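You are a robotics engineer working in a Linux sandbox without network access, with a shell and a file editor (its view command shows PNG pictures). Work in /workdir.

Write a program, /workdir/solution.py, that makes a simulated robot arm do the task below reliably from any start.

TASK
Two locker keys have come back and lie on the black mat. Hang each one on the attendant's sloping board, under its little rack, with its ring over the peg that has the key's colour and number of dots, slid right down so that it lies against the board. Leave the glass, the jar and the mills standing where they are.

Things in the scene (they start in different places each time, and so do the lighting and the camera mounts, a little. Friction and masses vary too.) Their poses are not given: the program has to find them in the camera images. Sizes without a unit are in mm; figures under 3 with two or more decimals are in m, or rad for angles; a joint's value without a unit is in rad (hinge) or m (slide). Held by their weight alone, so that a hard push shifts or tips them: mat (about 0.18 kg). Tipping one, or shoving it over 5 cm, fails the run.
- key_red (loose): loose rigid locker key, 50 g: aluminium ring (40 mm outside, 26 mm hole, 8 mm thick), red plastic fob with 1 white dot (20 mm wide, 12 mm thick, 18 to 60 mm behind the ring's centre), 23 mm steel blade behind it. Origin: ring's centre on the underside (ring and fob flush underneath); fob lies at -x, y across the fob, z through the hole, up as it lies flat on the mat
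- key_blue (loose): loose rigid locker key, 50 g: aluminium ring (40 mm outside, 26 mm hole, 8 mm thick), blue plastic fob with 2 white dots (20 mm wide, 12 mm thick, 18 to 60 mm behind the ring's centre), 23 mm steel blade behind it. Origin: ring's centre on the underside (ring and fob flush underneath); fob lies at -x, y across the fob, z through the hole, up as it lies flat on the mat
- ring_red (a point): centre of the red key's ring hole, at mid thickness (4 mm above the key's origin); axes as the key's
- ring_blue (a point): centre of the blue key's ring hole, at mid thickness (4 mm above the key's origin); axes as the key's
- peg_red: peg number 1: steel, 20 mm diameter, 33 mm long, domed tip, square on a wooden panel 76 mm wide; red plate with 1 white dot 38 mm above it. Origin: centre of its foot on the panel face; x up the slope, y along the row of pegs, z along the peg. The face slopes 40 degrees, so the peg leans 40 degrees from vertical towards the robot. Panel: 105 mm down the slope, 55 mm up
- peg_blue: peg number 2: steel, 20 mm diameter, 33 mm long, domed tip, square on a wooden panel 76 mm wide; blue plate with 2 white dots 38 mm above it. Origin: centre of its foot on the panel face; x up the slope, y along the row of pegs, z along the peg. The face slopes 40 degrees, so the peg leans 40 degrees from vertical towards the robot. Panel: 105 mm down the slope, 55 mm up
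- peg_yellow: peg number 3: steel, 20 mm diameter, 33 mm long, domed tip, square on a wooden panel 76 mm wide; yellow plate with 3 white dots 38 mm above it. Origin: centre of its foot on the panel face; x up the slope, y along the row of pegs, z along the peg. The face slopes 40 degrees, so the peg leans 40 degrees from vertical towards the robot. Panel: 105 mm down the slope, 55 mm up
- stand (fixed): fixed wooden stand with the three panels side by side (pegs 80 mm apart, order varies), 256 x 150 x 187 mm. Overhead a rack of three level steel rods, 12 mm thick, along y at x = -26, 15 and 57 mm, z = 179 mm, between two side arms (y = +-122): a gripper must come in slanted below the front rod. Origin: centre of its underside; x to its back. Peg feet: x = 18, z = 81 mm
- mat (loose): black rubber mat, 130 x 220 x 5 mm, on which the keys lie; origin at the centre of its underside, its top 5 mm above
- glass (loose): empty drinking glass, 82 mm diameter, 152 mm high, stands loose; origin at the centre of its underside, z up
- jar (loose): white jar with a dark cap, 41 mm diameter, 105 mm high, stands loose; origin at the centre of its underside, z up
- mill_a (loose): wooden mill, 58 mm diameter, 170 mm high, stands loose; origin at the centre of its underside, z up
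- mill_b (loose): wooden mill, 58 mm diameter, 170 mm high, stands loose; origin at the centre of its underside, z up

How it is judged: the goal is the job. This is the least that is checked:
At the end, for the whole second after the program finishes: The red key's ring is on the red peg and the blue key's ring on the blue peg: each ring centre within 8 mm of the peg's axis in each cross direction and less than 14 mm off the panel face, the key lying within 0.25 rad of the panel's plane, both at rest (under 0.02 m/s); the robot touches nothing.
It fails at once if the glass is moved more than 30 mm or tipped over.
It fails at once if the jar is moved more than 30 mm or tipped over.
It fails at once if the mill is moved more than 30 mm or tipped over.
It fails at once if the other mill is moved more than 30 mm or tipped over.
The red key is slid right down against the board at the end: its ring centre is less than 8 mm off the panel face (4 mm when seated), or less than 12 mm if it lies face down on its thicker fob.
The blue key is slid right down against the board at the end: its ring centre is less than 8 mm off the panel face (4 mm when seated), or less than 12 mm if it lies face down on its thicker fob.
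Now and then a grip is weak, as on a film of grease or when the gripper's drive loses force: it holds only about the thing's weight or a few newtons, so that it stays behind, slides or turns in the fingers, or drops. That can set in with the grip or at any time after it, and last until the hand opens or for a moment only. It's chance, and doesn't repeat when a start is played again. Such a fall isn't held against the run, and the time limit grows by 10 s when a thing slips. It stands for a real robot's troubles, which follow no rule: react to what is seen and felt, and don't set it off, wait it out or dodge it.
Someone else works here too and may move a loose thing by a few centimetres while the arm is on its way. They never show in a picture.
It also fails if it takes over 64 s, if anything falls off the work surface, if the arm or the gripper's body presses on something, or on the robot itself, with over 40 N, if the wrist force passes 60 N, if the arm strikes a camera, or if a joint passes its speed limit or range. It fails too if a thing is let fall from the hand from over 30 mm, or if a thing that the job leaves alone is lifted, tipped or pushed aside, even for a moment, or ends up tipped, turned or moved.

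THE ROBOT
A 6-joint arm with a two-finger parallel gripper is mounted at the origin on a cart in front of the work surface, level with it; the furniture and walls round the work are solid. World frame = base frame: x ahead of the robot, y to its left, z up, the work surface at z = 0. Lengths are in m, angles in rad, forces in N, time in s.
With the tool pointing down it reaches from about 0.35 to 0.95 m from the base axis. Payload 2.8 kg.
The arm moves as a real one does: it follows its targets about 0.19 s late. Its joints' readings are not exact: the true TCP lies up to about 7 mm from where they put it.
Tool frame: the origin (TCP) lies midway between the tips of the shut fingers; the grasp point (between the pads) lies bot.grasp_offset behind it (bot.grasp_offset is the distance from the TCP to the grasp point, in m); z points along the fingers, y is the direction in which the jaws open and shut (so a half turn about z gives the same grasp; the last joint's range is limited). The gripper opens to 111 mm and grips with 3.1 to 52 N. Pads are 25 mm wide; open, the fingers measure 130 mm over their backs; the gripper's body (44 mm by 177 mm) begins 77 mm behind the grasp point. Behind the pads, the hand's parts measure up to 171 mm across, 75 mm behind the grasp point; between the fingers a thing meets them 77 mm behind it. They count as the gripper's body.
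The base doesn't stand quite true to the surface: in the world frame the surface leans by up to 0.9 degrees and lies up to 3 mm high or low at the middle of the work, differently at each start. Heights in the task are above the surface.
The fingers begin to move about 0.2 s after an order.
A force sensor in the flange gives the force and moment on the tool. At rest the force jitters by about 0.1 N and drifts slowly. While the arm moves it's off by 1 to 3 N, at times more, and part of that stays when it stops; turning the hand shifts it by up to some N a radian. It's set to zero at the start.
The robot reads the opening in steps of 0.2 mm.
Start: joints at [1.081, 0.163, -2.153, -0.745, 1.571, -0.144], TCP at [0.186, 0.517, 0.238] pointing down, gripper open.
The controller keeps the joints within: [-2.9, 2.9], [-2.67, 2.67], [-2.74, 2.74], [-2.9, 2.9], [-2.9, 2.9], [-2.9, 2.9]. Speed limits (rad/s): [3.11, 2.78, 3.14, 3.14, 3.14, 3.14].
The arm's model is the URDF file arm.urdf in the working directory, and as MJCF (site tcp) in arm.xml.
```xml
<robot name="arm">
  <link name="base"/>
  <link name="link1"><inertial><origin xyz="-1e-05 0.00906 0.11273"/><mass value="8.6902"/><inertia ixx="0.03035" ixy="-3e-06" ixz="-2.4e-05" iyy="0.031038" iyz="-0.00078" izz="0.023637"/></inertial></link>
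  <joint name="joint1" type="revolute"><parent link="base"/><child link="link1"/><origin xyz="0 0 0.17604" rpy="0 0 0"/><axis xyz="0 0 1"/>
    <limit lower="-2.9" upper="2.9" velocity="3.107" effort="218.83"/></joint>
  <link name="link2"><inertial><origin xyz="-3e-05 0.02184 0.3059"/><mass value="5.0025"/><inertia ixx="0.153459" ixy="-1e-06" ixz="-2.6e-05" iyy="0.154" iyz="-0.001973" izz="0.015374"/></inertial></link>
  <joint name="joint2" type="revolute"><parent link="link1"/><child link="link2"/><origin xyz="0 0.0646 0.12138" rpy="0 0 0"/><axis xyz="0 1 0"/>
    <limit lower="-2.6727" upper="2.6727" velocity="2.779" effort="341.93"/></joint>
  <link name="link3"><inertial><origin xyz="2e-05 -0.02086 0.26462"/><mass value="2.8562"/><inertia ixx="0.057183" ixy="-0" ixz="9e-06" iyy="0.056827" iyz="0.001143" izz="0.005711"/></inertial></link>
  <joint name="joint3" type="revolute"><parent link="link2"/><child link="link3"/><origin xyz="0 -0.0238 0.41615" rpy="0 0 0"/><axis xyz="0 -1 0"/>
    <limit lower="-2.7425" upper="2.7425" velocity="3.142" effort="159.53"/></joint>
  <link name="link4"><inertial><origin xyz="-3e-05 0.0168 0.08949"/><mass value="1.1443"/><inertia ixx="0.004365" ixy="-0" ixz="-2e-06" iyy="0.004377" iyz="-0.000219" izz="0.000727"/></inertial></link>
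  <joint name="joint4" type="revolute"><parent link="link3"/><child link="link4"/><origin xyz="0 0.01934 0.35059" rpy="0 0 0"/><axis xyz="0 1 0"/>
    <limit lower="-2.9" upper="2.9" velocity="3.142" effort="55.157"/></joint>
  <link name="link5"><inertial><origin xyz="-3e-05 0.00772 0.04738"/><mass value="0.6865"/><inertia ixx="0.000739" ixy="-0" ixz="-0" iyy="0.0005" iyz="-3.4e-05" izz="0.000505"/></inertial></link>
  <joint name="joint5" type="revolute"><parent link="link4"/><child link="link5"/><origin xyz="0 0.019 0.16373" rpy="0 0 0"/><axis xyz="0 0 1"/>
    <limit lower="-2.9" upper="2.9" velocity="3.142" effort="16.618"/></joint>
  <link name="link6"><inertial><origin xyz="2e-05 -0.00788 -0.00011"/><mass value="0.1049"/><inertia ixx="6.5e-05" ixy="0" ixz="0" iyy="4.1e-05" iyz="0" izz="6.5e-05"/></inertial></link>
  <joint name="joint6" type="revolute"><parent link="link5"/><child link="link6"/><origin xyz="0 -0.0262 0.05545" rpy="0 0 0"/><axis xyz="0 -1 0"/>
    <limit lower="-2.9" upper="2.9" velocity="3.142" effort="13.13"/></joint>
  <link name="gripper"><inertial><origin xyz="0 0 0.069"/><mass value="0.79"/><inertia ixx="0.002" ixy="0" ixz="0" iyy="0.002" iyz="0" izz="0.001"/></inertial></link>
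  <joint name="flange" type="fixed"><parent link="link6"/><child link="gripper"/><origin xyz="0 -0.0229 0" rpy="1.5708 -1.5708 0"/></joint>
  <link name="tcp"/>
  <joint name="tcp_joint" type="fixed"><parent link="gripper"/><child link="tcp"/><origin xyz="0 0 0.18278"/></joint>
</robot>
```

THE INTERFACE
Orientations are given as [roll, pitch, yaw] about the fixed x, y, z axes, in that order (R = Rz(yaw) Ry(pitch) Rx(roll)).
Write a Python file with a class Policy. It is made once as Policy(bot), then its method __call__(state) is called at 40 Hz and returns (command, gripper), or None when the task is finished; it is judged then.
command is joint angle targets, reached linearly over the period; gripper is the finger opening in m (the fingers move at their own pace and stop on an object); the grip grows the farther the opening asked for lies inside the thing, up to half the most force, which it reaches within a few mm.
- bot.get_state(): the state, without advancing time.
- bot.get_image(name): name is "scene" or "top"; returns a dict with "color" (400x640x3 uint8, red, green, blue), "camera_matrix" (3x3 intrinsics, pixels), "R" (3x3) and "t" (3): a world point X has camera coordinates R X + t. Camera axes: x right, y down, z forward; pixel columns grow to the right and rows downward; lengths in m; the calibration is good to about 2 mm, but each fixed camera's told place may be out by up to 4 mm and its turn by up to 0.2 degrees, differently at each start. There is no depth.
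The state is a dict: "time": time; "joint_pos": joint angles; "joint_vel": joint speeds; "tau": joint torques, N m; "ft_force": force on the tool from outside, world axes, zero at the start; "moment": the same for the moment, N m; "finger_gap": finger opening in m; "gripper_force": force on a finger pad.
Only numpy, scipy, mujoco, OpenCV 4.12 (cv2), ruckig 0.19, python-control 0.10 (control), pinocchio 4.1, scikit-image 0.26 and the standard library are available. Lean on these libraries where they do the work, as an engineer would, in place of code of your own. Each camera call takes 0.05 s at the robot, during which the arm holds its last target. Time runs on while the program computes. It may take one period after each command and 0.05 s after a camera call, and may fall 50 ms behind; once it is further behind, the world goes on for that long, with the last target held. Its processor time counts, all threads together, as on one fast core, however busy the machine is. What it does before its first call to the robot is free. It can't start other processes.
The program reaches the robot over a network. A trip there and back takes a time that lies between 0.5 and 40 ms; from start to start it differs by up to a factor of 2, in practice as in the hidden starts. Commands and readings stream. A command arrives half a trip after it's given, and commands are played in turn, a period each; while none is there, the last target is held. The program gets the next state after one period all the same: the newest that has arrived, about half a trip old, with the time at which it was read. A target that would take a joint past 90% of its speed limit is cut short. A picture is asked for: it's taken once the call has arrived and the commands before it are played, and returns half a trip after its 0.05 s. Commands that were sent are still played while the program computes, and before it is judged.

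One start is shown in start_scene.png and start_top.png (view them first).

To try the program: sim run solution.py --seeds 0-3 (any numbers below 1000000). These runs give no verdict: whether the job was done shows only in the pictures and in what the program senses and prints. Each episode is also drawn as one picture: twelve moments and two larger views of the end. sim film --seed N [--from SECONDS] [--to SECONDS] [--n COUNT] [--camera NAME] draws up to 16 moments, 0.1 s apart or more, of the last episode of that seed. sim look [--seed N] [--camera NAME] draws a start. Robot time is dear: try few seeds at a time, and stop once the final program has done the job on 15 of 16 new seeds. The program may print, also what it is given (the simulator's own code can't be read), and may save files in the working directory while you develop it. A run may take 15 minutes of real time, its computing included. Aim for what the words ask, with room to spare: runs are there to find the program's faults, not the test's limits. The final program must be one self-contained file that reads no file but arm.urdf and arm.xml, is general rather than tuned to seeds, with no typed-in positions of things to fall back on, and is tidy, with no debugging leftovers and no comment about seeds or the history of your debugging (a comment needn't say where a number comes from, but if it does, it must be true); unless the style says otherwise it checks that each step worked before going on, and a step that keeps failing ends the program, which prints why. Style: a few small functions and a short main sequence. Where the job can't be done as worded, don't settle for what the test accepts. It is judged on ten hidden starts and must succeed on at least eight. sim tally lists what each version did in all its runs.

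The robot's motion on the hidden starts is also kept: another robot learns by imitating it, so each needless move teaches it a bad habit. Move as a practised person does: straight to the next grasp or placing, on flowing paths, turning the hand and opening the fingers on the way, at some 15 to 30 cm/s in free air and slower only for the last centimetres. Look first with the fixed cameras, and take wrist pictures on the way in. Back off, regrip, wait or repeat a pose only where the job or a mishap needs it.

```bash
cd /workdir; ls -la; cat arm.xml; sim --help; nproc
```

View /workdir/start_scene.png

View /workdir/start_top.png

```text
total 748
drwxr-xr-x  3 agent agent   4096 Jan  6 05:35 .
drwxr-xr-x 23 root  root    4096 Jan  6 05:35 ..
-rw-r--r--  1 agent agent   3052 Jan  1  1970 arm.urdf
-rw-r--r--  1 agent agent   2086 Jan  1  1970 arm.xml
drwxr-xr-x  2 agent agent   4096 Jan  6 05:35 pics
-rw-r--r--  1 agent agent 333494 Jan  1  1970 start_scene.png
-rw-r--r--  1 agent agent 408099 Jan  1  1970 start_top.png
<mujoco model="arm">
  <compiler angle="radian" eulerseq="XYZ"/>
  <worldbody>
    <body name="link1" pos="0 0 0.17604" euler="0 0 0">
      <joint name="joint1" axis="0 0 1" range="-2.9 2.9" armature="6.95"/>
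      <inertial pos="-1e-05 0.00906 0.11273" mass="8.6902" fullinertia="0.03035 0.031038 0.023637 -3e-06 -2.4e-05 -0.00078"/>
      <body name="link2" pos="0 0.0646 0.12138" euler="0 0 0">
        <joint name="joint2" axis="0 1 0" range="-2.6727 2.6727" armature="19"/>
        <inertial pos="-3e-05 0.02184 0.3059" mass="5.0025" fullinertia="0.153459 0.154 0.015374 -1e-06 -2.6e-05 -0.001973"/>
        <body name="link3" pos="0 -0.0238 0.41615" euler="0 0 0">
          <joint name="joint3" axis="0 -1 0" range="-2.7425 2.7425" armature="2.46"/>
          <inertial pos="2e-05 -0.02086 0.26462" mass="2.8562" fullinertia="0.057183 0.056827 0.005711 -0 9e-06 0.001143"/>
          <body name="link4" pos="0 0.01934 0.35059" euler="0 0 0">
            <joint name="joint4" axis="0 1 0" range="-2.9 2.9" armature="0.411"/>
            <inertial pos="-3e-05 0.0168 0.08949" mass="1.1443" fullinertia="0.004365 0.004377 0.000727 -0 -2e-06 -0.000219"/>
            <body name="link5" pos="0 0.019 0.16373" euler="0 0 0">
              <joint name="joint5" axis="0 0 1" range="-2.9 2.9" armature="0.114"/>
              <inertial pos="-3e-05 0.00772 0.04738" mass="0.6865" fullinertia="0.000739 0.0005 0.000505 -0 -0 -3.4e-05"/>
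              <body name="link6" pos="0 -0.0262 0.05545" euler="0 0 0">
                <joint name="joint6" axis="0 -1 0" range="-2.9 2.9" armature="0.0932"/>
                <inertial pos="2e-05 -0.00788 -0.00011" mass="0.1049" fullinertia="6.5e-05 4.1e-05 6.5e-05 0 0 0"/>
                <body name="gripper" pos="0 -0.0229 0" euler="1.5708 -1.5708 0">
                  <inertial pos="0 0 0.069" mass="0.79" diaginertia="0.002 0.002 0.001"/>
                  <site name="tcp" pos="0 0 0.18278"/>
                </body>
              </body>
            </body>
          </body>
        </body>
      </body>
    </body>
  </worldbody>
</mujoco>usage: sim [-h] {run,look,film,tally} ...

positional arguments:
  {run,look,film,tally}

options:
  -h, --help            show this help message and exit
4
```

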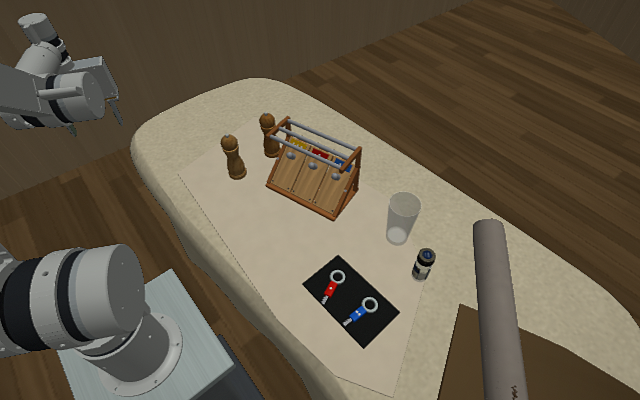

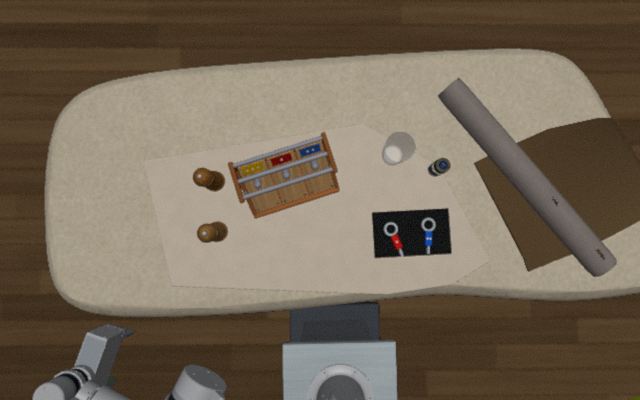

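```bash
cd /workdir; sim run --help; sim look --help; sim film --help; sim tally --help; ls pics; python -c "
import cv2
for n in ['scene','top']:
    im=cv2.imread(f'start_{n}.png');print(im.shape)
a=cv2.imread('start_scene.png')[100:360,210:460];b=cv2.imread('start_top.png')[110:280,190:470]
cv2.imwrite('/tmp/a.png',cv2.resize(a,None,fx=5,fy=5,interpolation=cv2.INTER_CUBIC))
cv2.imwrite('/tmp/b.png',cv2.resize(b,None,fx=5,fy=5,interpolation=cv2.INTER_CUBIC))
"
```

View /tmp/a.png

View /tmp/b.png

```text
usage: sim run [-h] [--seeds SEEDS] [--film] program

positional arguments:
  program

options:
  -h, --help     show this help message and exit
  --seeds SEEDS
  --film
usage: sim look [-h] [--seed SEED] [--camera CAMERA]

options:
  -h, --help       show this help message and exit
  --seed SEED
  --camera CAMERA
usage: sim film [-h] [--seed SEED] [--from START] [--to STOP] [--n N]
                [--camera CAMERA]

options:
  -h, --help       show this help message and exit
  --seed SEED
  --from START
  --to STOP
  --n N
  --camera CAMERA
usage: sim tally [-h] [program]

positional arguments:
  program

options:
  -h, --help  show this help message and exit
(400, 640, 3)
(400, 640, 3)
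```

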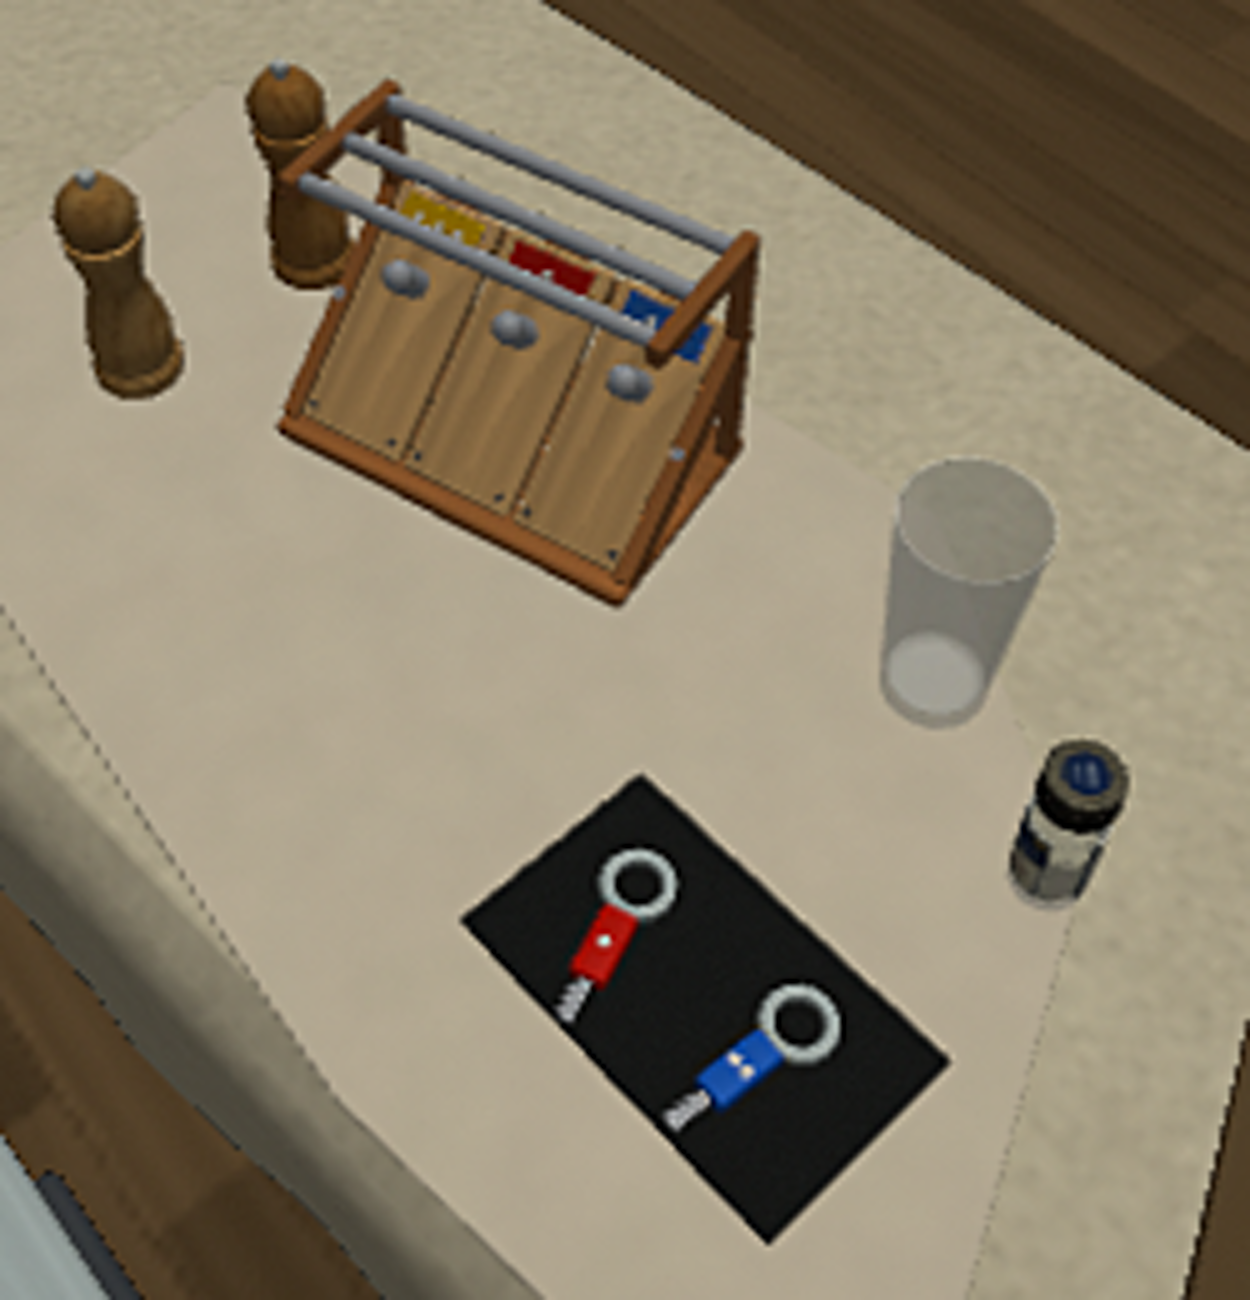

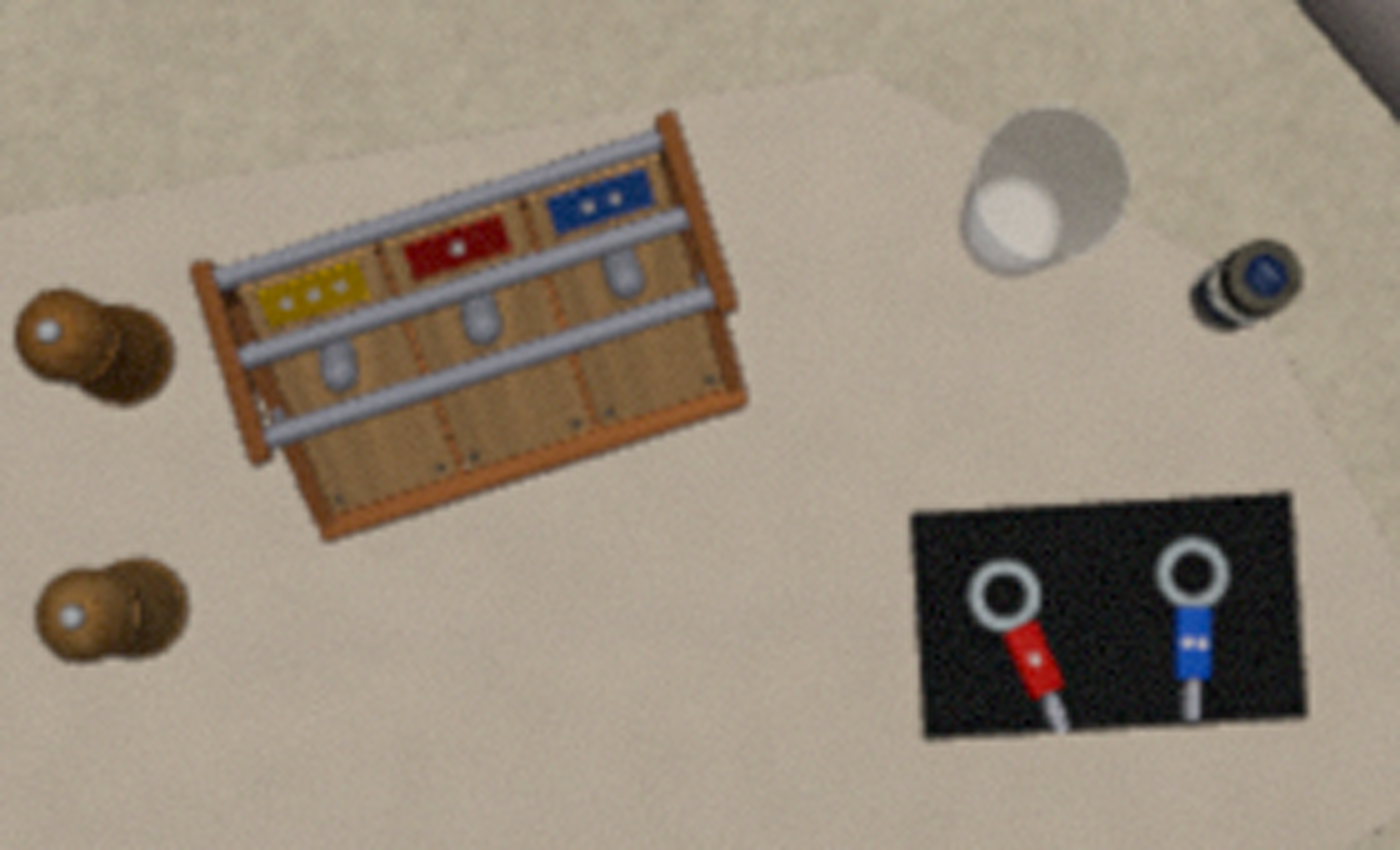

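```bash
cd /workdir; mkdir -p dev data; cat > dev/probe.py <<'E'
import numpy as np, pickle, time, os
class Policy:
    def __init__(s,bot):
        s.bot=bot
        print([a for a in dir(bot) if not a.startswith('_')], bot.grasp_offset)
    def __call__(s,st):
        d={n:s.bot.get_image(n) for n in ('scene','top')}
        d['state']=st
        d['top2']=s.bot.get_image('top')
        print(st, s.bot.get_state()['time'])
        for n in ('scene','top'):
            print(n,d[n]['camera_matrix'][[0,1,0,1],[0,1,2,2]],-d[n]['R'].T@d[n]['t'])
        k=len(os.listdir('/workdir/data'))
        pickle.dump(d,open(f'/workdir/data/s{time.time_ns()}.pkl','wb'))
        return None
E
time sim run dev/probe.py --seeds 0-11; ls data pics
```

```text
seed 0: ran (1.52 s)
  peaks (forces smoothed over 0.04 s; joint_speed as a share of its limit): {'wrist_N': 0.02, 'joint_speed': 0.0}
  printed:
    ['PlanningError', 'get_image', 'get_state', 'grasp_offset'] 0.0115
    {'time': 0.0, 'joint_pos': array([ 1.08059984,  0.16308433, -2.15382131, -0.74449363,  1.57080105,
           -0.14440357]), 'joint_vel': array([ 0.0003698 , -0.00023359, -0.00101446, -0.00042994, -0.00080412,
           -0.00012913]), 'tau': array([-4.08503735e-02, -3.05065233e+01,  1.64306017e+01, -4.36173155e+00,
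           -4.50754319e-03,  4.07405185e-03]), 'ft_force': array([0., 0., 0.]), 'moment': array([-5.61362173e-05, -7.89854512e-04,  4.77791209e-04]), 'gripper_force': 0.0, 'finger_gap': 0.110925} 0.2167
    scene [371.6114709  371.6114709  322.28854752 196.61587653] [ 0.13817171 -0.49382119  0.86804262]
    top [486.94145018 486.94145018 328.20159937 195.21644861] [0.49012549 0.03737358 1.39102607]
seed 1: ran (1.5 s)
  peaks (forces smoothed over 0.04 s; joint_speed as a share of its limit): {'wrist_N': 0.01, 'joint_speed': 0.0}
  printed:
    ['PlanningError', 'get_image', 'get_state', 'grasp_offset'] 0.0115
    {'time': 0.0, 'joint_pos': array([ 1.08060837,  0.16307986, -2.15382899, -0.74449372,  1.57080348,
           -0.14439925]), 'joint_vel': array([-0.00022762,  0.00020334, -0.00071804, -0.00014929,  0.00092472,
            0.0006066 ]), 'tau': array([-2.88323981e-01, -2.26812609e+01,  2.23226240e+01, -4.37262648e+00,
            1.23595461e-03,  9.50125022e-03]), 'ft_force': array([0., 0., 0.]), 'moment': array([0.00915486, 0.00610289, 0.00344965]), 'gripper_force': 0.0, 'finger_gap': 0.110925} 0.1917
    scene [371.6114709  371.6114709  322.28854752 196.61587653] [ 0.16414492 -0.4680354   0.87958174]
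    top [486.94145018 486.94145018 328.20159937 195.21644861] [0.50922515 0.03867958 1.3860648 ]
seed 2: ran (1.54 s)
  peaks (forces smoothed over 0.04 s; joint_speed as a share of its limit): {'wrist_N': 0.02, 'joint_speed': 0.0}
  printed:
    ['PlanningError', 'get_image', 'get_state', 'grasp_offset'] 0.0115
    {'time': 0.0, 'joint_pos': array([ 1.08060197,  0.1630872 , -2.15382125, -0.74449379,  1.57079918,
           -0.14439803]), 'joint_vel': array([-0.00021175, -0.00045653,  0.00040514, -0.0001743 ,  0.00017739,
           -0.00081076]), 'tau': array([ 1.95015247e-02, -2.31169298e+01,  2.20504567e+01, -4.35925526e+00,
           -2.24165949e-03, -7.30360488e-03]), 'ft_force': array([0., 0., 0.]), 'moment': array([-0.00014054,  0.00133   ,  0.00100295]), 'gripper_force': 0.0, 'finger_gap': 0.110925} 0.225
    scene [371.6114709  371.6114709  322.28854752 196.61587653] [ 0.13160647 -0.49758953  0.87297175]
    top [486.94145018 486.94145018 328.20159937 195.21644861] [0.47280704 0.01628291 1.41104346]
seed 3: ran (1.53 s)
  peaks (forces smoothed over 0.04 s; joint_speed as a share of its limit): {'wrist_N': 0.02, 'joint_speed': 0.0}
  printed:
    ['PlanningError', 'get_image', 'get_state', 'grasp_offset'] 0.0115
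    {'time': 0.0, 'joint_pos': array([ 1.08059191,  0.16308697, -2.15382278, -0.74449447,  1.57079849,
           -0.14440008]), 'joint_vel': array([-0.00025015,  0.00049936,  0.00016884,  0.00128241, -0.00040825,
           -0.00058608]), 'tau': array([ 3.29464390e-01, -2.31430514e+01,  1.63821396e+01, -4.34710530e+00,
            1.42032961e-02, -1.40586866e-03]), 'ft_force': array([0., 0., 0.]), 'moment': array([-0.00720712,  0.00112883,  0.00549417]), 'gripper_force': 0.0, 'finger_gap': 0.110925} 0.225
    scene [371.6114709  371.6114709  322.28854752 196.61587653] [ 0.12974537 -0.48103673  0.87325603]
    top [486.94145018 486.94145018 328.20159937 195.21644861] [0.47108708 0.02435284 1.40359937]
seed 4: ran (1.51 s)
  peaks (forces smoothed over 0.04 s; joint_speed as a share of its limit): {'wrist_N': 0.02, 'joint_speed': 0.0}
  printed:
    ['PlanningError', 'get_image', 'get_state', 'grasp_offset'] 0.0115
    {'time': 0.0, 'joint_pos': array([ 1.08060611,  0.16307994, -2.15382822, -0.74449117,  1.57080265,
           -0.1444002 ]), 'joint_vel': array([-9.33241900e-05,  1.44619806e-04, -3.51834717e-04, -2.33134692e-04,
           -5.64115440e-04,  1.66874555e-04]), 'tau': array([-2.00808911e-01, -2.27021585e+01,  1.65943069e+01, -4.37038278e+00,
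           -1.47344558e-02, -5.51007344e-03]), 'ft_force': array([0., 0., 0.]), 'moment': array([ 0.00127849, -0.00239119,  0.01118962]), 'gripper_force': 0.0, 'finger_gap': 0.110925} 0.2
    scene [371.6114709  371.6114709  322.28854752 196.61587653] [ 0.1569244  -0.46279727  0.90176865]
    top [486.94145018 486.94145018 328.20159937 195.21644861] [0.50568515 0.0406926  1.38632168]
seed 5: ran (1.55 s)
  peaks (forces smoothed over 0.04 s; joint_speed as a share of its limit): {'wrist_N': 0.03, 'joint_speed': 0.0}
  printed:
    ['PlanningError', 'get_image', 'get_state', 'grasp_offset'] 0.0115
    {'time': 0.0, 'joint_pos': array([ 1.08060239,  0.16308567, -2.15382181, -0.74449685,  1.57080277,
           -0.14440206]), 'joint_vel': array([ 0.00015101,  0.00078416, -0.00084994, -0.00141653,  0.00022456,
            0.00018551]), 'tau': array([-5.90178679e-02, -2.31619405e+01,  1.63686416e+01, -4.34942917e+00,
           -1.73075481e-02,  4.72167970e-03]), 'ft_force': array([0., 0., 0.]), 'moment': array([-0.01076878, -0.0037875 , -0.00091873]), 'gripper_force': 0.0, 'finger_gap': 0.110925} 0.2333
    scene [371.6114709  371.6114709  322.28854752 196.61587653] [ 0.14224163 -0.47099195  0.86577099]
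    top [486.94145018 486.94145018 328.20159937 195.21644861] [0.46664463 0.01874347 1.41267123]
seed 6: ran (1.53 s)
  peaks (forces smoothed over 0.04 s; joint_speed as a share of its limit): {'wrist_N': 0.02, 'joint_speed': 0.0}
  printed:
    ['PlanningError', 'get_image', 'get_state', 'grasp_offset'] 0.0115
    {'time': 0.0, 'joint_pos': array([ 1.08060588,  0.16307955, -2.15382739, -0.74449341,  1.57080112,
           -0.14439838]), 'joint_vel': array([-0.00057968,  0.00079787,  0.00047065, -0.00028363, -0.0001975 ,
           -0.00019102]), 'tau': array([-2.69019164e-01, -3.02053958e+01,  1.65505595e+01, -4.35721705e+00,
            5.07278902e-04,  4.54682736e-03]), 'ft_force': array([0., 0., 0.]), 'moment': array([ 0.00133195, -0.00720664,  0.00496924]), 'gripper_force': 0.0, 'finger_gap': 0.110925} 0.225
    scene [371.6114709  371.6114709  322.28854752 196.61587653] [ 0.16468541 -0.46206553  0.90144154]
    top [486.94145018 486.94145018 328.20159937 195.21644861] [0.49010869 0.01484879 1.41264664]
seed 7: ran (1.54 s)
  peaks (forces smoothed over 0.04 s; joint_speed as a share of its limit): {'wrist_N': 0.02, 'joint_speed': 0.0}
  printed:
    ['PlanningError', 'get_image', 'get_state', 'grasp_offset'] 0.0115
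    {'time': 0.0, 'joint_pos': array([ 1.08059624,  0.16308862, -2.15382107, -0.74449761,  1.57080032,
           -0.14440172]), 'joint_vel': array([-3.45500234e-04, -7.10851992e-05, -1.57003710e-04,  3.18166815e-04,
            6.28035036e-04, -4.55522274e-04]), 'tau': array([ 1.15613706e-01, -2.32036803e+01,  1.63375294e+01, -4.33234633e+00,
           -7.57553514e-03, -1.40840323e-02]), 'ft_force': array([0., 0., 0.]), 'moment': array([ 0.00849248, -0.00296012, -0.00784114]), 'gripper_force': 0.0, 'finger_gap': 0.110925} 0.225
    scene [371.6114709  371.6114709  322.28854752 196.61587653] [ 0.11920219 -0.49213243  0.86111719]
    top [486.94145018 486.94145018 328.20159937 195.21644861] [0.48353289 0.03200546 1.38135105]
seed 8: ran (1.52 s)
  peaks (forces smoothed over 0.04 s; joint_speed as a share of its limit): {'wrist_N': 0.02, 'joint_speed': 0.0}
  printed:
    ['PlanningError', 'get_image', 'get_state', 'grasp_offset'] 0.0115
    {'time': 0.0, 'joint_pos': array([ 1.08060378,  0.16308021, -2.1538305 , -0.74449158,  1.57080296,
           -0.14439776]), 'joint_vel': array([-3.34034946e-04,  3.33229495e-04, -3.30826828e-05, -4.38930704e-04,
           -9.31099268e-05, -3.89222647e-05]), 'tau': array([-1.23151648e-01, -2.27856351e+01,  1.65442016e+01, -4.34873249e+00,
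           -1.38779211e-02, -3.53260789e-03]), 'ft_force': array([0., 0., 0.]), 'moment': array([-0.00807315,  0.00282739,  0.00171438]), 'gripper_force': 0.0, 'finger_gap': 0.110925} 0.2083
    scene [371.6114709  371.6114709  322.28854752 196.61587653] [ 0.12626761 -0.46955288  0.89467102]
    top [486.94145018 486.94145018 328.20159937 195.21644861] [0.47386011 0.04638852 1.40296269]
seed 9: ran (1.52 s)
  peaks (forces smoothed over 0.04 s; joint_speed as a share of its limit): {'wrist_N': 0.01, 'joint_speed': 0.0}
  printed:
    ['PlanningError', 'get_image', 'get_state', 'grasp_offset'] 0.0115
    {'time': 0.0, 'joint_pos': array([ 1.08060838,  0.16307646, -2.15382745, -0.74448925,  1.57079992,
           -0.14439912]), 'joint_vel': array([-6.25757141e-04, -1.81995643e-04, -1.11568043e-04,  4.07155418e-04,
           -6.77837112e-05, -4.36401171e-04]), 'tau': array([-2.24907287e-01, -2.99769345e+01,  1.66330861e+01, -4.38200073e+00,
           -1.54874842e-02,  1.33845571e-02]), 'ft_force': array([0., 0., 0.]), 'moment': array([ 0.00174592, -0.00432646, -0.00409373]), 'gripper_force': 0.0, 'finger_gap': 0.110925} 0.2083
    scene [371.6114709  371.6114709  322.28854752 196.61587653] [ 0.14513416 -0.45111251  0.87673074]
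    top [486.94145018 486.94145018 328.20159937 195.21644861] [0.47603654 0.0384738  1.41076506]
seed 10: ran (1.51 s)
  peaks (forces smoothed over 0.04 s; joint_speed as a share of its limit): {'wrist_N': 0.02, 'joint_speed': 0.0}
  printed:
    ['PlanningError', 'get_image', 'get_state', 'grasp_offset'] 0.0115
    {'time': 0.0, 'joint_pos': array([ 1.08060728,  0.16308431, -2.153826  , -0.74449189,  1.57080477,
           -0.14440173]), 'joint_vel': array([ 3.07490837e-04,  1.75509584e-04,  2.50972775e-04, -6.86849325e-04,
            4.17685528e-04,  2.06798163e-05]), 'tau': array([-2.75328201e-01, -3.03049903e+01,  1.65055269e+01, -4.35498712e+00,
            2.95385633e-03,  4.72348500e-04]), 'ft_force': array([0., 0., 0.]), 'moment': array([-0.00758114,  0.00488109,  0.00416455]), 'gripper_force': 0.0, 'finger_gap': 0.110925} 0.2
    scene [371.6114709  371.6114709  322.28854752 196.61587653] [ 0.13368439 -0.47217014  0.87220524]
    top [486.94145018 486.94145018 328.20159937 195.21644861] [0.49449057 0.02599666 1.41767094]
seed 11: ran (1.53 s)
  peaks (forces smoothed over 0.04 s; joint_speed as a share of its limit): {'wrist_N': 0.01, 'joint_speed': 0.0}
  printed:
    ['PlanningError', 'get_image', 'get_state', 'grasp_offset'] 0.0115
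    {'time': 0.0, 'joint_pos': array([ 1.08059814,  0.16308142, -2.15382923, -0.74449698,  1.57079813,
           -0.14439792]), 'joint_vel': array([ 3.46327378e-04, -2.20108469e-04, -8.17399900e-04, -6.51546447e-04,
            2.63858364e-05, -2.57335002e-04]), 'tau': array([ 1.51077269e-01, -3.02522857e+01,  2.22233378e+01, -4.34793731e+00,
            1.05292557e-02, -2.14723135e-02]), 'ft_force': array([0., 0., 0.]), 'moment': array([ 0.00496075, -0.00916864, -0.00818845]), 'gripper_force': 0.0, 'finger_gap': 0.110925} 0.225
    scene [371.6114709  371.6114709  322.28854752 196.61587653] [ 0.12042746 -0.45897464  0.88915913]
    top [486.94145018 486.94145018 328.20159937 195.21644861] [0.46153516 0.04193963 1.37909774]
12 run
data:
s1799213755663531038.pkl
s1799213755689088117.pkl
s1799213755692429087.pkl
s1799213755711531765.pkl
s1799213758806642191.pkl
s1799213758816419260.pkl
s1799213758872242467.pkl
s1799213758883939066.pkl
s1799213761763955395.pkl
s1799213761931896515.pkl
s1799213761941073214.pkl
s1799213762148044402.pkl

pics:

real	0m10.870s
user	0m0.013s
sys	0m0.014s
```

```bash
cd /workdir; ls -R pics | head; cat > dev/rename.py <<'E'
import pickle,glob,os,numpy as np,cv2
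cx=[0.13817171,0.16414492,0.13160647,0.12974537,0.1569244,0.14224163,0.16468541,0.11920219,0.12626761,0.14513416,0.13368439,0.12042746]
for f in glob.glob('data/s1*.pkl'):
    d=pickle.load(open(f,'rb'));c=(-d['scene']['R'].T@d['scene']['t'])[0]
    os.rename(f,f'data/start{int(np.argmin(abs(np.array(cx)-c)))}.pkl')
D=[pickle.load(open(f'data/start{i}.pkl','rb')) for i in range(12)]
for n in ('scene','top'):
    ims=[d[n]['color'][...,::-1] for d in D]
    cv2.imwrite(f'/tmp/{n}.png',np.vstack([np.hstack(ims[i:i+3]) for i in range(0,12,3)]))
E
python dev/rename.py; ls data
```

View /tmp/scene.png

View /tmp/top.png

```text
pics:
start0.pkl
start1.pkl
start10.pkl
start11.pkl
start2.pkl
start3.pkl
start4.pkl
start5.pkl
start6.pkl
start7.pkl
start8.pkl
start9.pkl
```

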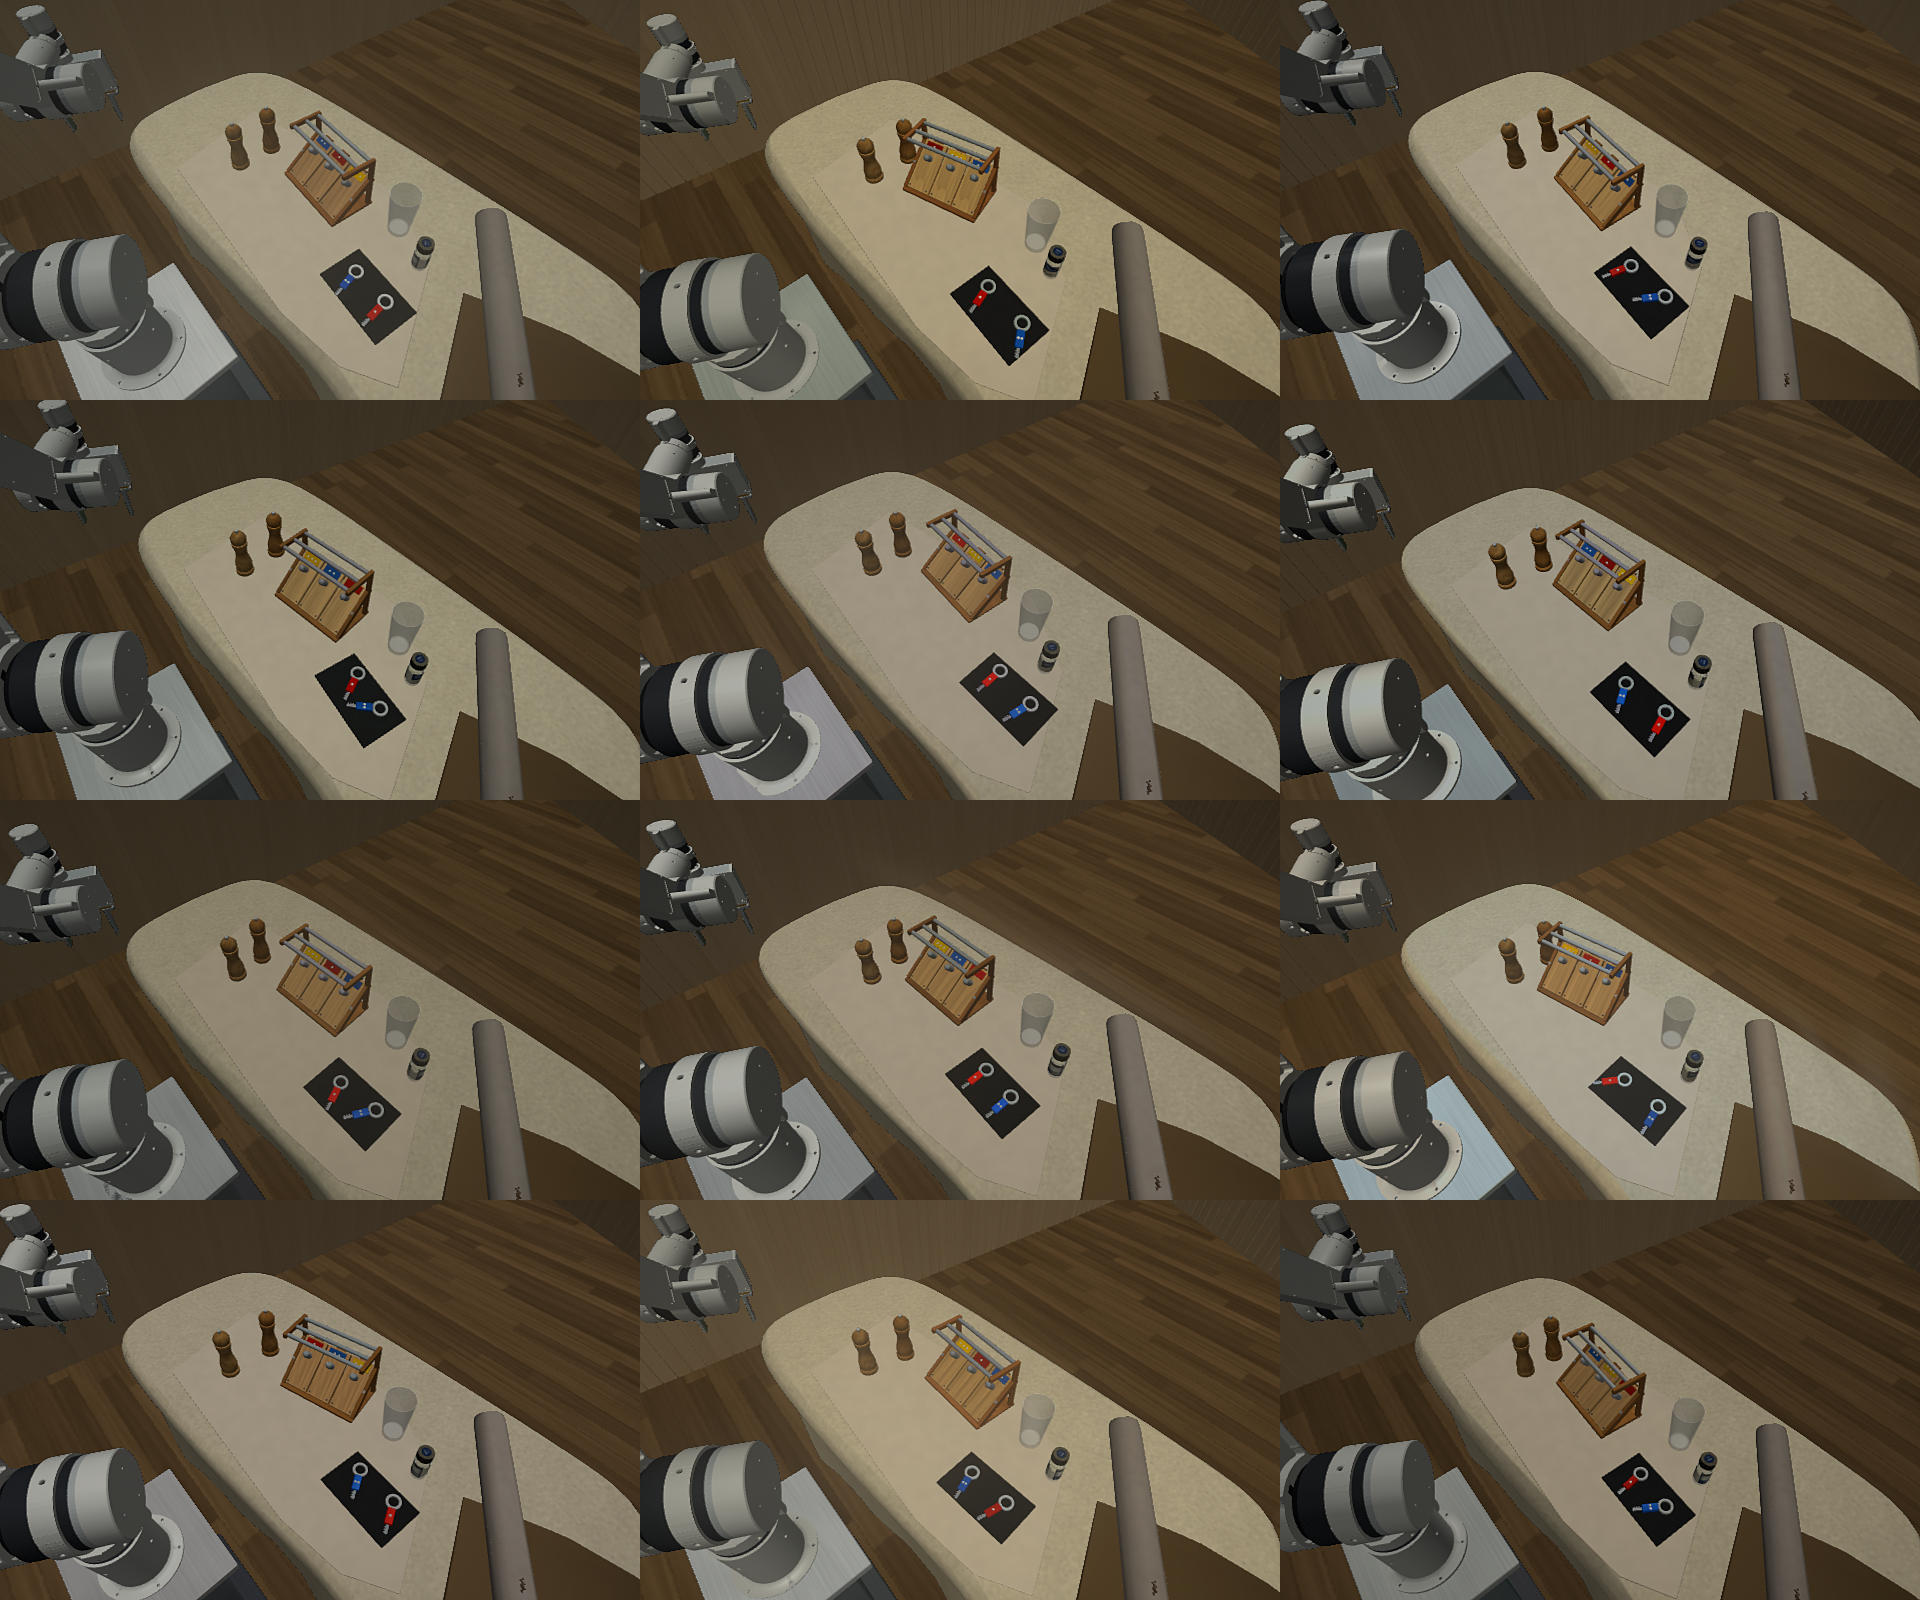

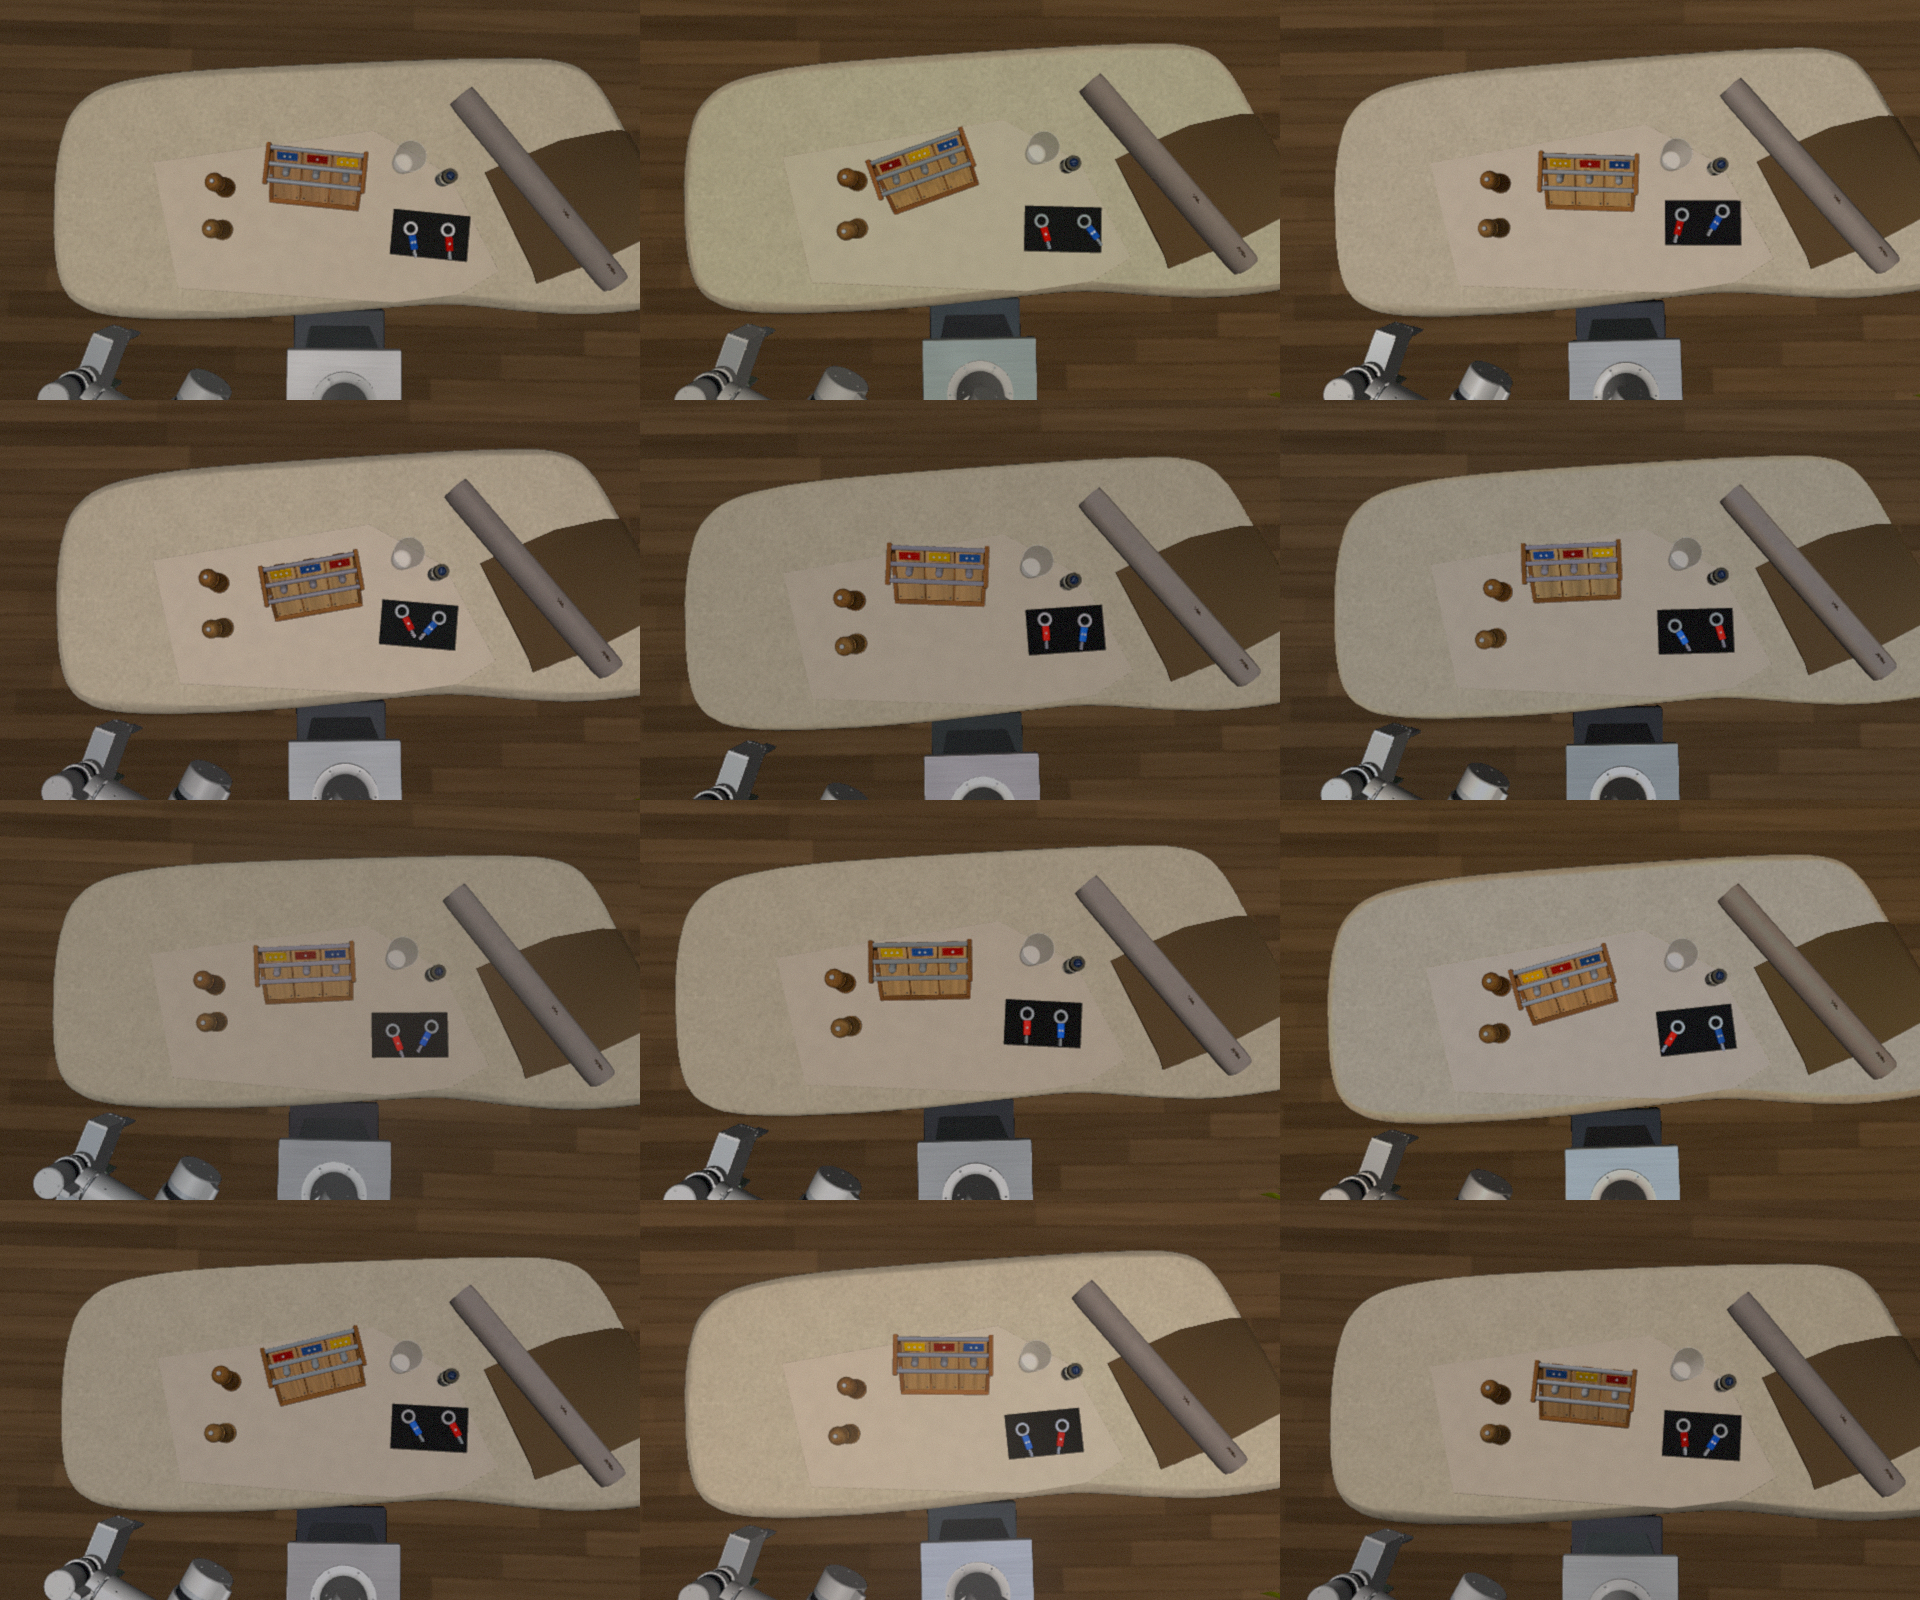

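```bash
cd /workdir; cat > dev/kin.py <<'E'
import numpy as np, mujoco, cv2, pickle
from scipy.spatial.transform import Rotation as Rot
m=mujoco.MjModel.from_xml_path('/workdir/arm.xml');d=mujoco.MjData(m)
q0=np.array([1.081, 0.163, -2.153, -0.745, 1.571, -0.144])
def fk(q):
    d.qpos[:]=q;mujoco.mj_kinematics(m,d);mujoco.mj_comPos(m,d);return d.site_xpos[0].copy(),d.site_xmat[0].reshape(3,3).copy()
def ik(p,R,q):
    q=q.copy();J=np.zeros((6,6))
    for i in range(100):
        a,B=fk(q);e=np.r_[p-a,Rot.from_matrix(R@B.T).as_rotvec()]
        if abs(e).max()<1e-6:break
        mujoco.mj_jacSite(m,d,J[:3],J[3:],0);dq=np.linalg.solve(J,e);q+=dq*min(1,.3/abs(dq).max())
    return q
def back(c,uv,z):
    o=-c['R'].T@c['t'];r=c['R'].T@np.linalg.solve(c['camera_matrix'],np.r_[uv,1]);return o+r*(z-o[2])/r[2]
if __name__=='__main__':
    np.set_printoptions(precision=3,suppress=True,linewidth=150)
    print(*fk(q0),sep='\n')
    for p,yaw,tilt in [((.42,-.22,0),0,0),((.40,-.15,0),.6,0),((.58,.0,.06),0,.7),((.58,.16,.06),0.35,.7),((.53,.0,.06),0.35,.7),((.55,.1,.06),-.1,.7),((.55,.1,.06),-.1,.5)]:
      for f in ([1,-1,-1],[-1,1,-1]):
        R=Rot.from_euler('ZY',[yaw,-tilt]).as_matrix()@np.diag(f)
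        q=ik(np.array(p),R,q0);print(p,yaw,tilt,q,'j4',d.xpos[4],'j5',d.xpos[5])
    for i in range(12):
        c=pickle.load(open(f'data/start{i}.pkl','rb'))['top'];h=cv2.cvtColor(c['color'],cv2.COLOR_RGB2HSV).astype(int)
        out=[]
        for n,mk in dict(r=((h[...,0]<6)|(h[...,0]>172))&(h[...,1]>130)&(h[...,2]>50),b=(abs(h[...,0]-108)<10)&(h[...,1]>110)&(h[...,2]>60),y=(abs(h[...,0]-25)<5)&(h[...,1]>170)&(h[...,2]>90)).items():
            k,l,s,ce=cv2.connectedComponentsWithStats(mk.astype('u1'))
            out+=[f"{n}{s[j,4]}{back(c,ce[j],.105 if ce[j][0]<370 else .017)[:2]}" for j in range(1,k) if s[j,4]>12]
        print(i,*out)
E
python dev/kin.py; sim look --seed 0 --camera foo; ls -R pics
```

```text
[0.186 0.518 0.238]
[[ 0.339  0.941 -0.   ]
 [ 0.941 -0.339 -0.   ]
 [-0.    -0.    -1.   ]]
(0.42, -0.22, 0) 0 0 [-0.65   0.833 -2.48  -1.742  1.571 -0.65 ] j4 [ 0.234 -0.102  0.232] j5 [ 0.376 -0.186  0.232]
(0.42, -0.22, 0) 0 0 [-0.65   0.833 -2.48  -1.742  1.571 -3.792] j4 [ 0.234 -0.102  0.232] j5 [ 0.376 -0.186  0.232]
(0.4, -0.15, 0) 0.6 0 [-0.545  0.886 -2.61  -1.925  1.571 -1.145] j4 [ 0.203 -0.053  0.232] j5 [ 0.353 -0.121  0.232]
(0.4, -0.15, 0) 0.6 0 [-0.545  0.886 -2.61  -1.925  1.571 -4.287] j4 [ 0.203 -0.053  0.232] j5 [ 0.353 -0.121  0.232]
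(0.58, 0.0, 0.06) 0 0.7 [-0.185  1.279 -2.286 -2.686  1.689 -0.142] j4 [0.261 0.012 0.098] j5 [0.389 0.008 0.202]
(0.58, 0.0, 0.06) 0 0.7 [-0.185  1.279 -2.286 -2.686  1.689 -3.284] j4 [0.261 0.012 0.098] j5 [0.389 0.008 0.202]
(0.58, 0.16, 0.06) 0.35 0.7 [ 0.067  1.248 -2.24  -2.598  1.752 -0.219] j4 [0.271 0.078 0.1  ] j5 [0.397 0.106 0.202]
(0.58, 0.16, 0.06) 0.35 0.7 [ 0.067  1.248 -2.24  -2.598  1.752 -3.361] j4 [0.271 0.078 0.1  ] j5 [0.397 0.106 0.202]
(0.53, 0.0, 0.06) 0.35 0.7 [-0.333  1.309 -2.441 -2.758  1.99  -0.557] j4 [ 0.21  -0.009  0.117] j5 [ 0.346 -0.036  0.207]
(0.53, 0.0, 0.06) 0.35 0.7 [-0.333  1.309 -2.441 -2.758  1.99  -3.699] j4 [ 0.21  -0.009  0.118] j5 [ 0.346 -0.036  0.207]
(0.55, 0.1, 0.06) -0.1 0.7 [ 0.088  1.297 -2.317 -2.735  1.45   0.145] j4 [0.235 0.081 0.098] j5 [0.359 0.111 0.202]
(0.55, 0.1, 0.06) -0.1 0.7 [ 0.088  1.297 -2.317 -2.735  1.45  -2.997] j4 [0.235 0.081 0.098] j5 [0.359 0.111 0.202]
(0.55, 0.1, 0.06) -0.1 0.5 [ 0.072  1.088 -2.389 -2.4    1.489  0.151] j4 [0.248 0.078 0.16 ] j5 [0.391 0.108 0.237]
(0.55, 0.1, 0.06) -0.1 0.5 [ 0.072  1.088 -2.389 -2.4    1.489 -2.99 ] j4 [0.248 0.078 0.16 ] j5 [0.391 0.108 0.237]
0 r129[0.676 0.078] r116[ 0.449 -0.292] b114[0.683 0.156] b25[ 0.644 -0.298] b102[ 0.454 -0.191] y147[ 0.667 -0.004]
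1 r118[0.634 0.232] r114[ 0.44  -0.188] b116[0.685 0.08 ] b23[ 0.64  -0.272] b101[ 0.442 -0.32 ] y156[0.66  0.156]
2 r117[0.649 0.082] r113[ 0.469 -0.163] b101[0.644 0.002] b23[ 0.648 -0.291] b100[ 0.481 -0.268] y125[0.654 0.162]
3 r122[0.644 0.004] r111[ 0.481 -0.19 ] b108[0.632 0.083] b29[ 0.63  -0.289] b97[ 0.468 -0.251] y123[0.618 0.162]
4 r132[0.697 0.181] r119[ 0.48  -0.187] b122[0.686 0.021] b16[ 0.628 -0.274] b108[ 0.474 -0.292] y145[0.692 0.101]
5 r121[0.684 0.125] r113[ 0.463 -0.286] b120[0.682 0.206] b18[ 0.63  -0.294] b106[ 0.452 -0.176] y146[0.686 0.045]
6 r113[0.666 0.092] r108[ 0.431 -0.175] b77[0.672 0.01 ] b99[ 0.446 -0.252] y132[0.66 0.17]
7 r134[0.67 0.05] r114[ 0.465 -0.153] b120[0.669 0.132] b13[ 0.645 -0.301] b112[ 0.455 -0.248] y154[0.668 0.21 ]
8 r121[0.649 0.149] r117[ 0.45 -0.15] b108[0.669 0.072] b27[ 0.628 -0.298] b101[ 0.455 -0.291] y135[0.629 0.225]
9 r130[0.672 0.174] r114[ 0.479 -0.313] b119[0.692 0.096] b18[ 0.636 -0.304] b103[ 0.483 -0.2  ] y142[0.711 0.018]
10 r117[0.696 0.076] r105[ 0.434 -0.248] b116[ 0.693 -0.003] b32[ 0.632 -0.299] b95[ 0.428 -0.152] y132[0.699 0.155]
11 r122[0.623 0.015] r111[ 0.468 -0.176] b120[0.637 0.176] b16[ 0.634 -0.302] b104[ 0.46  -0.256] y135[0.63  0.096]
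pics:
refused: cameras: scene, top
```

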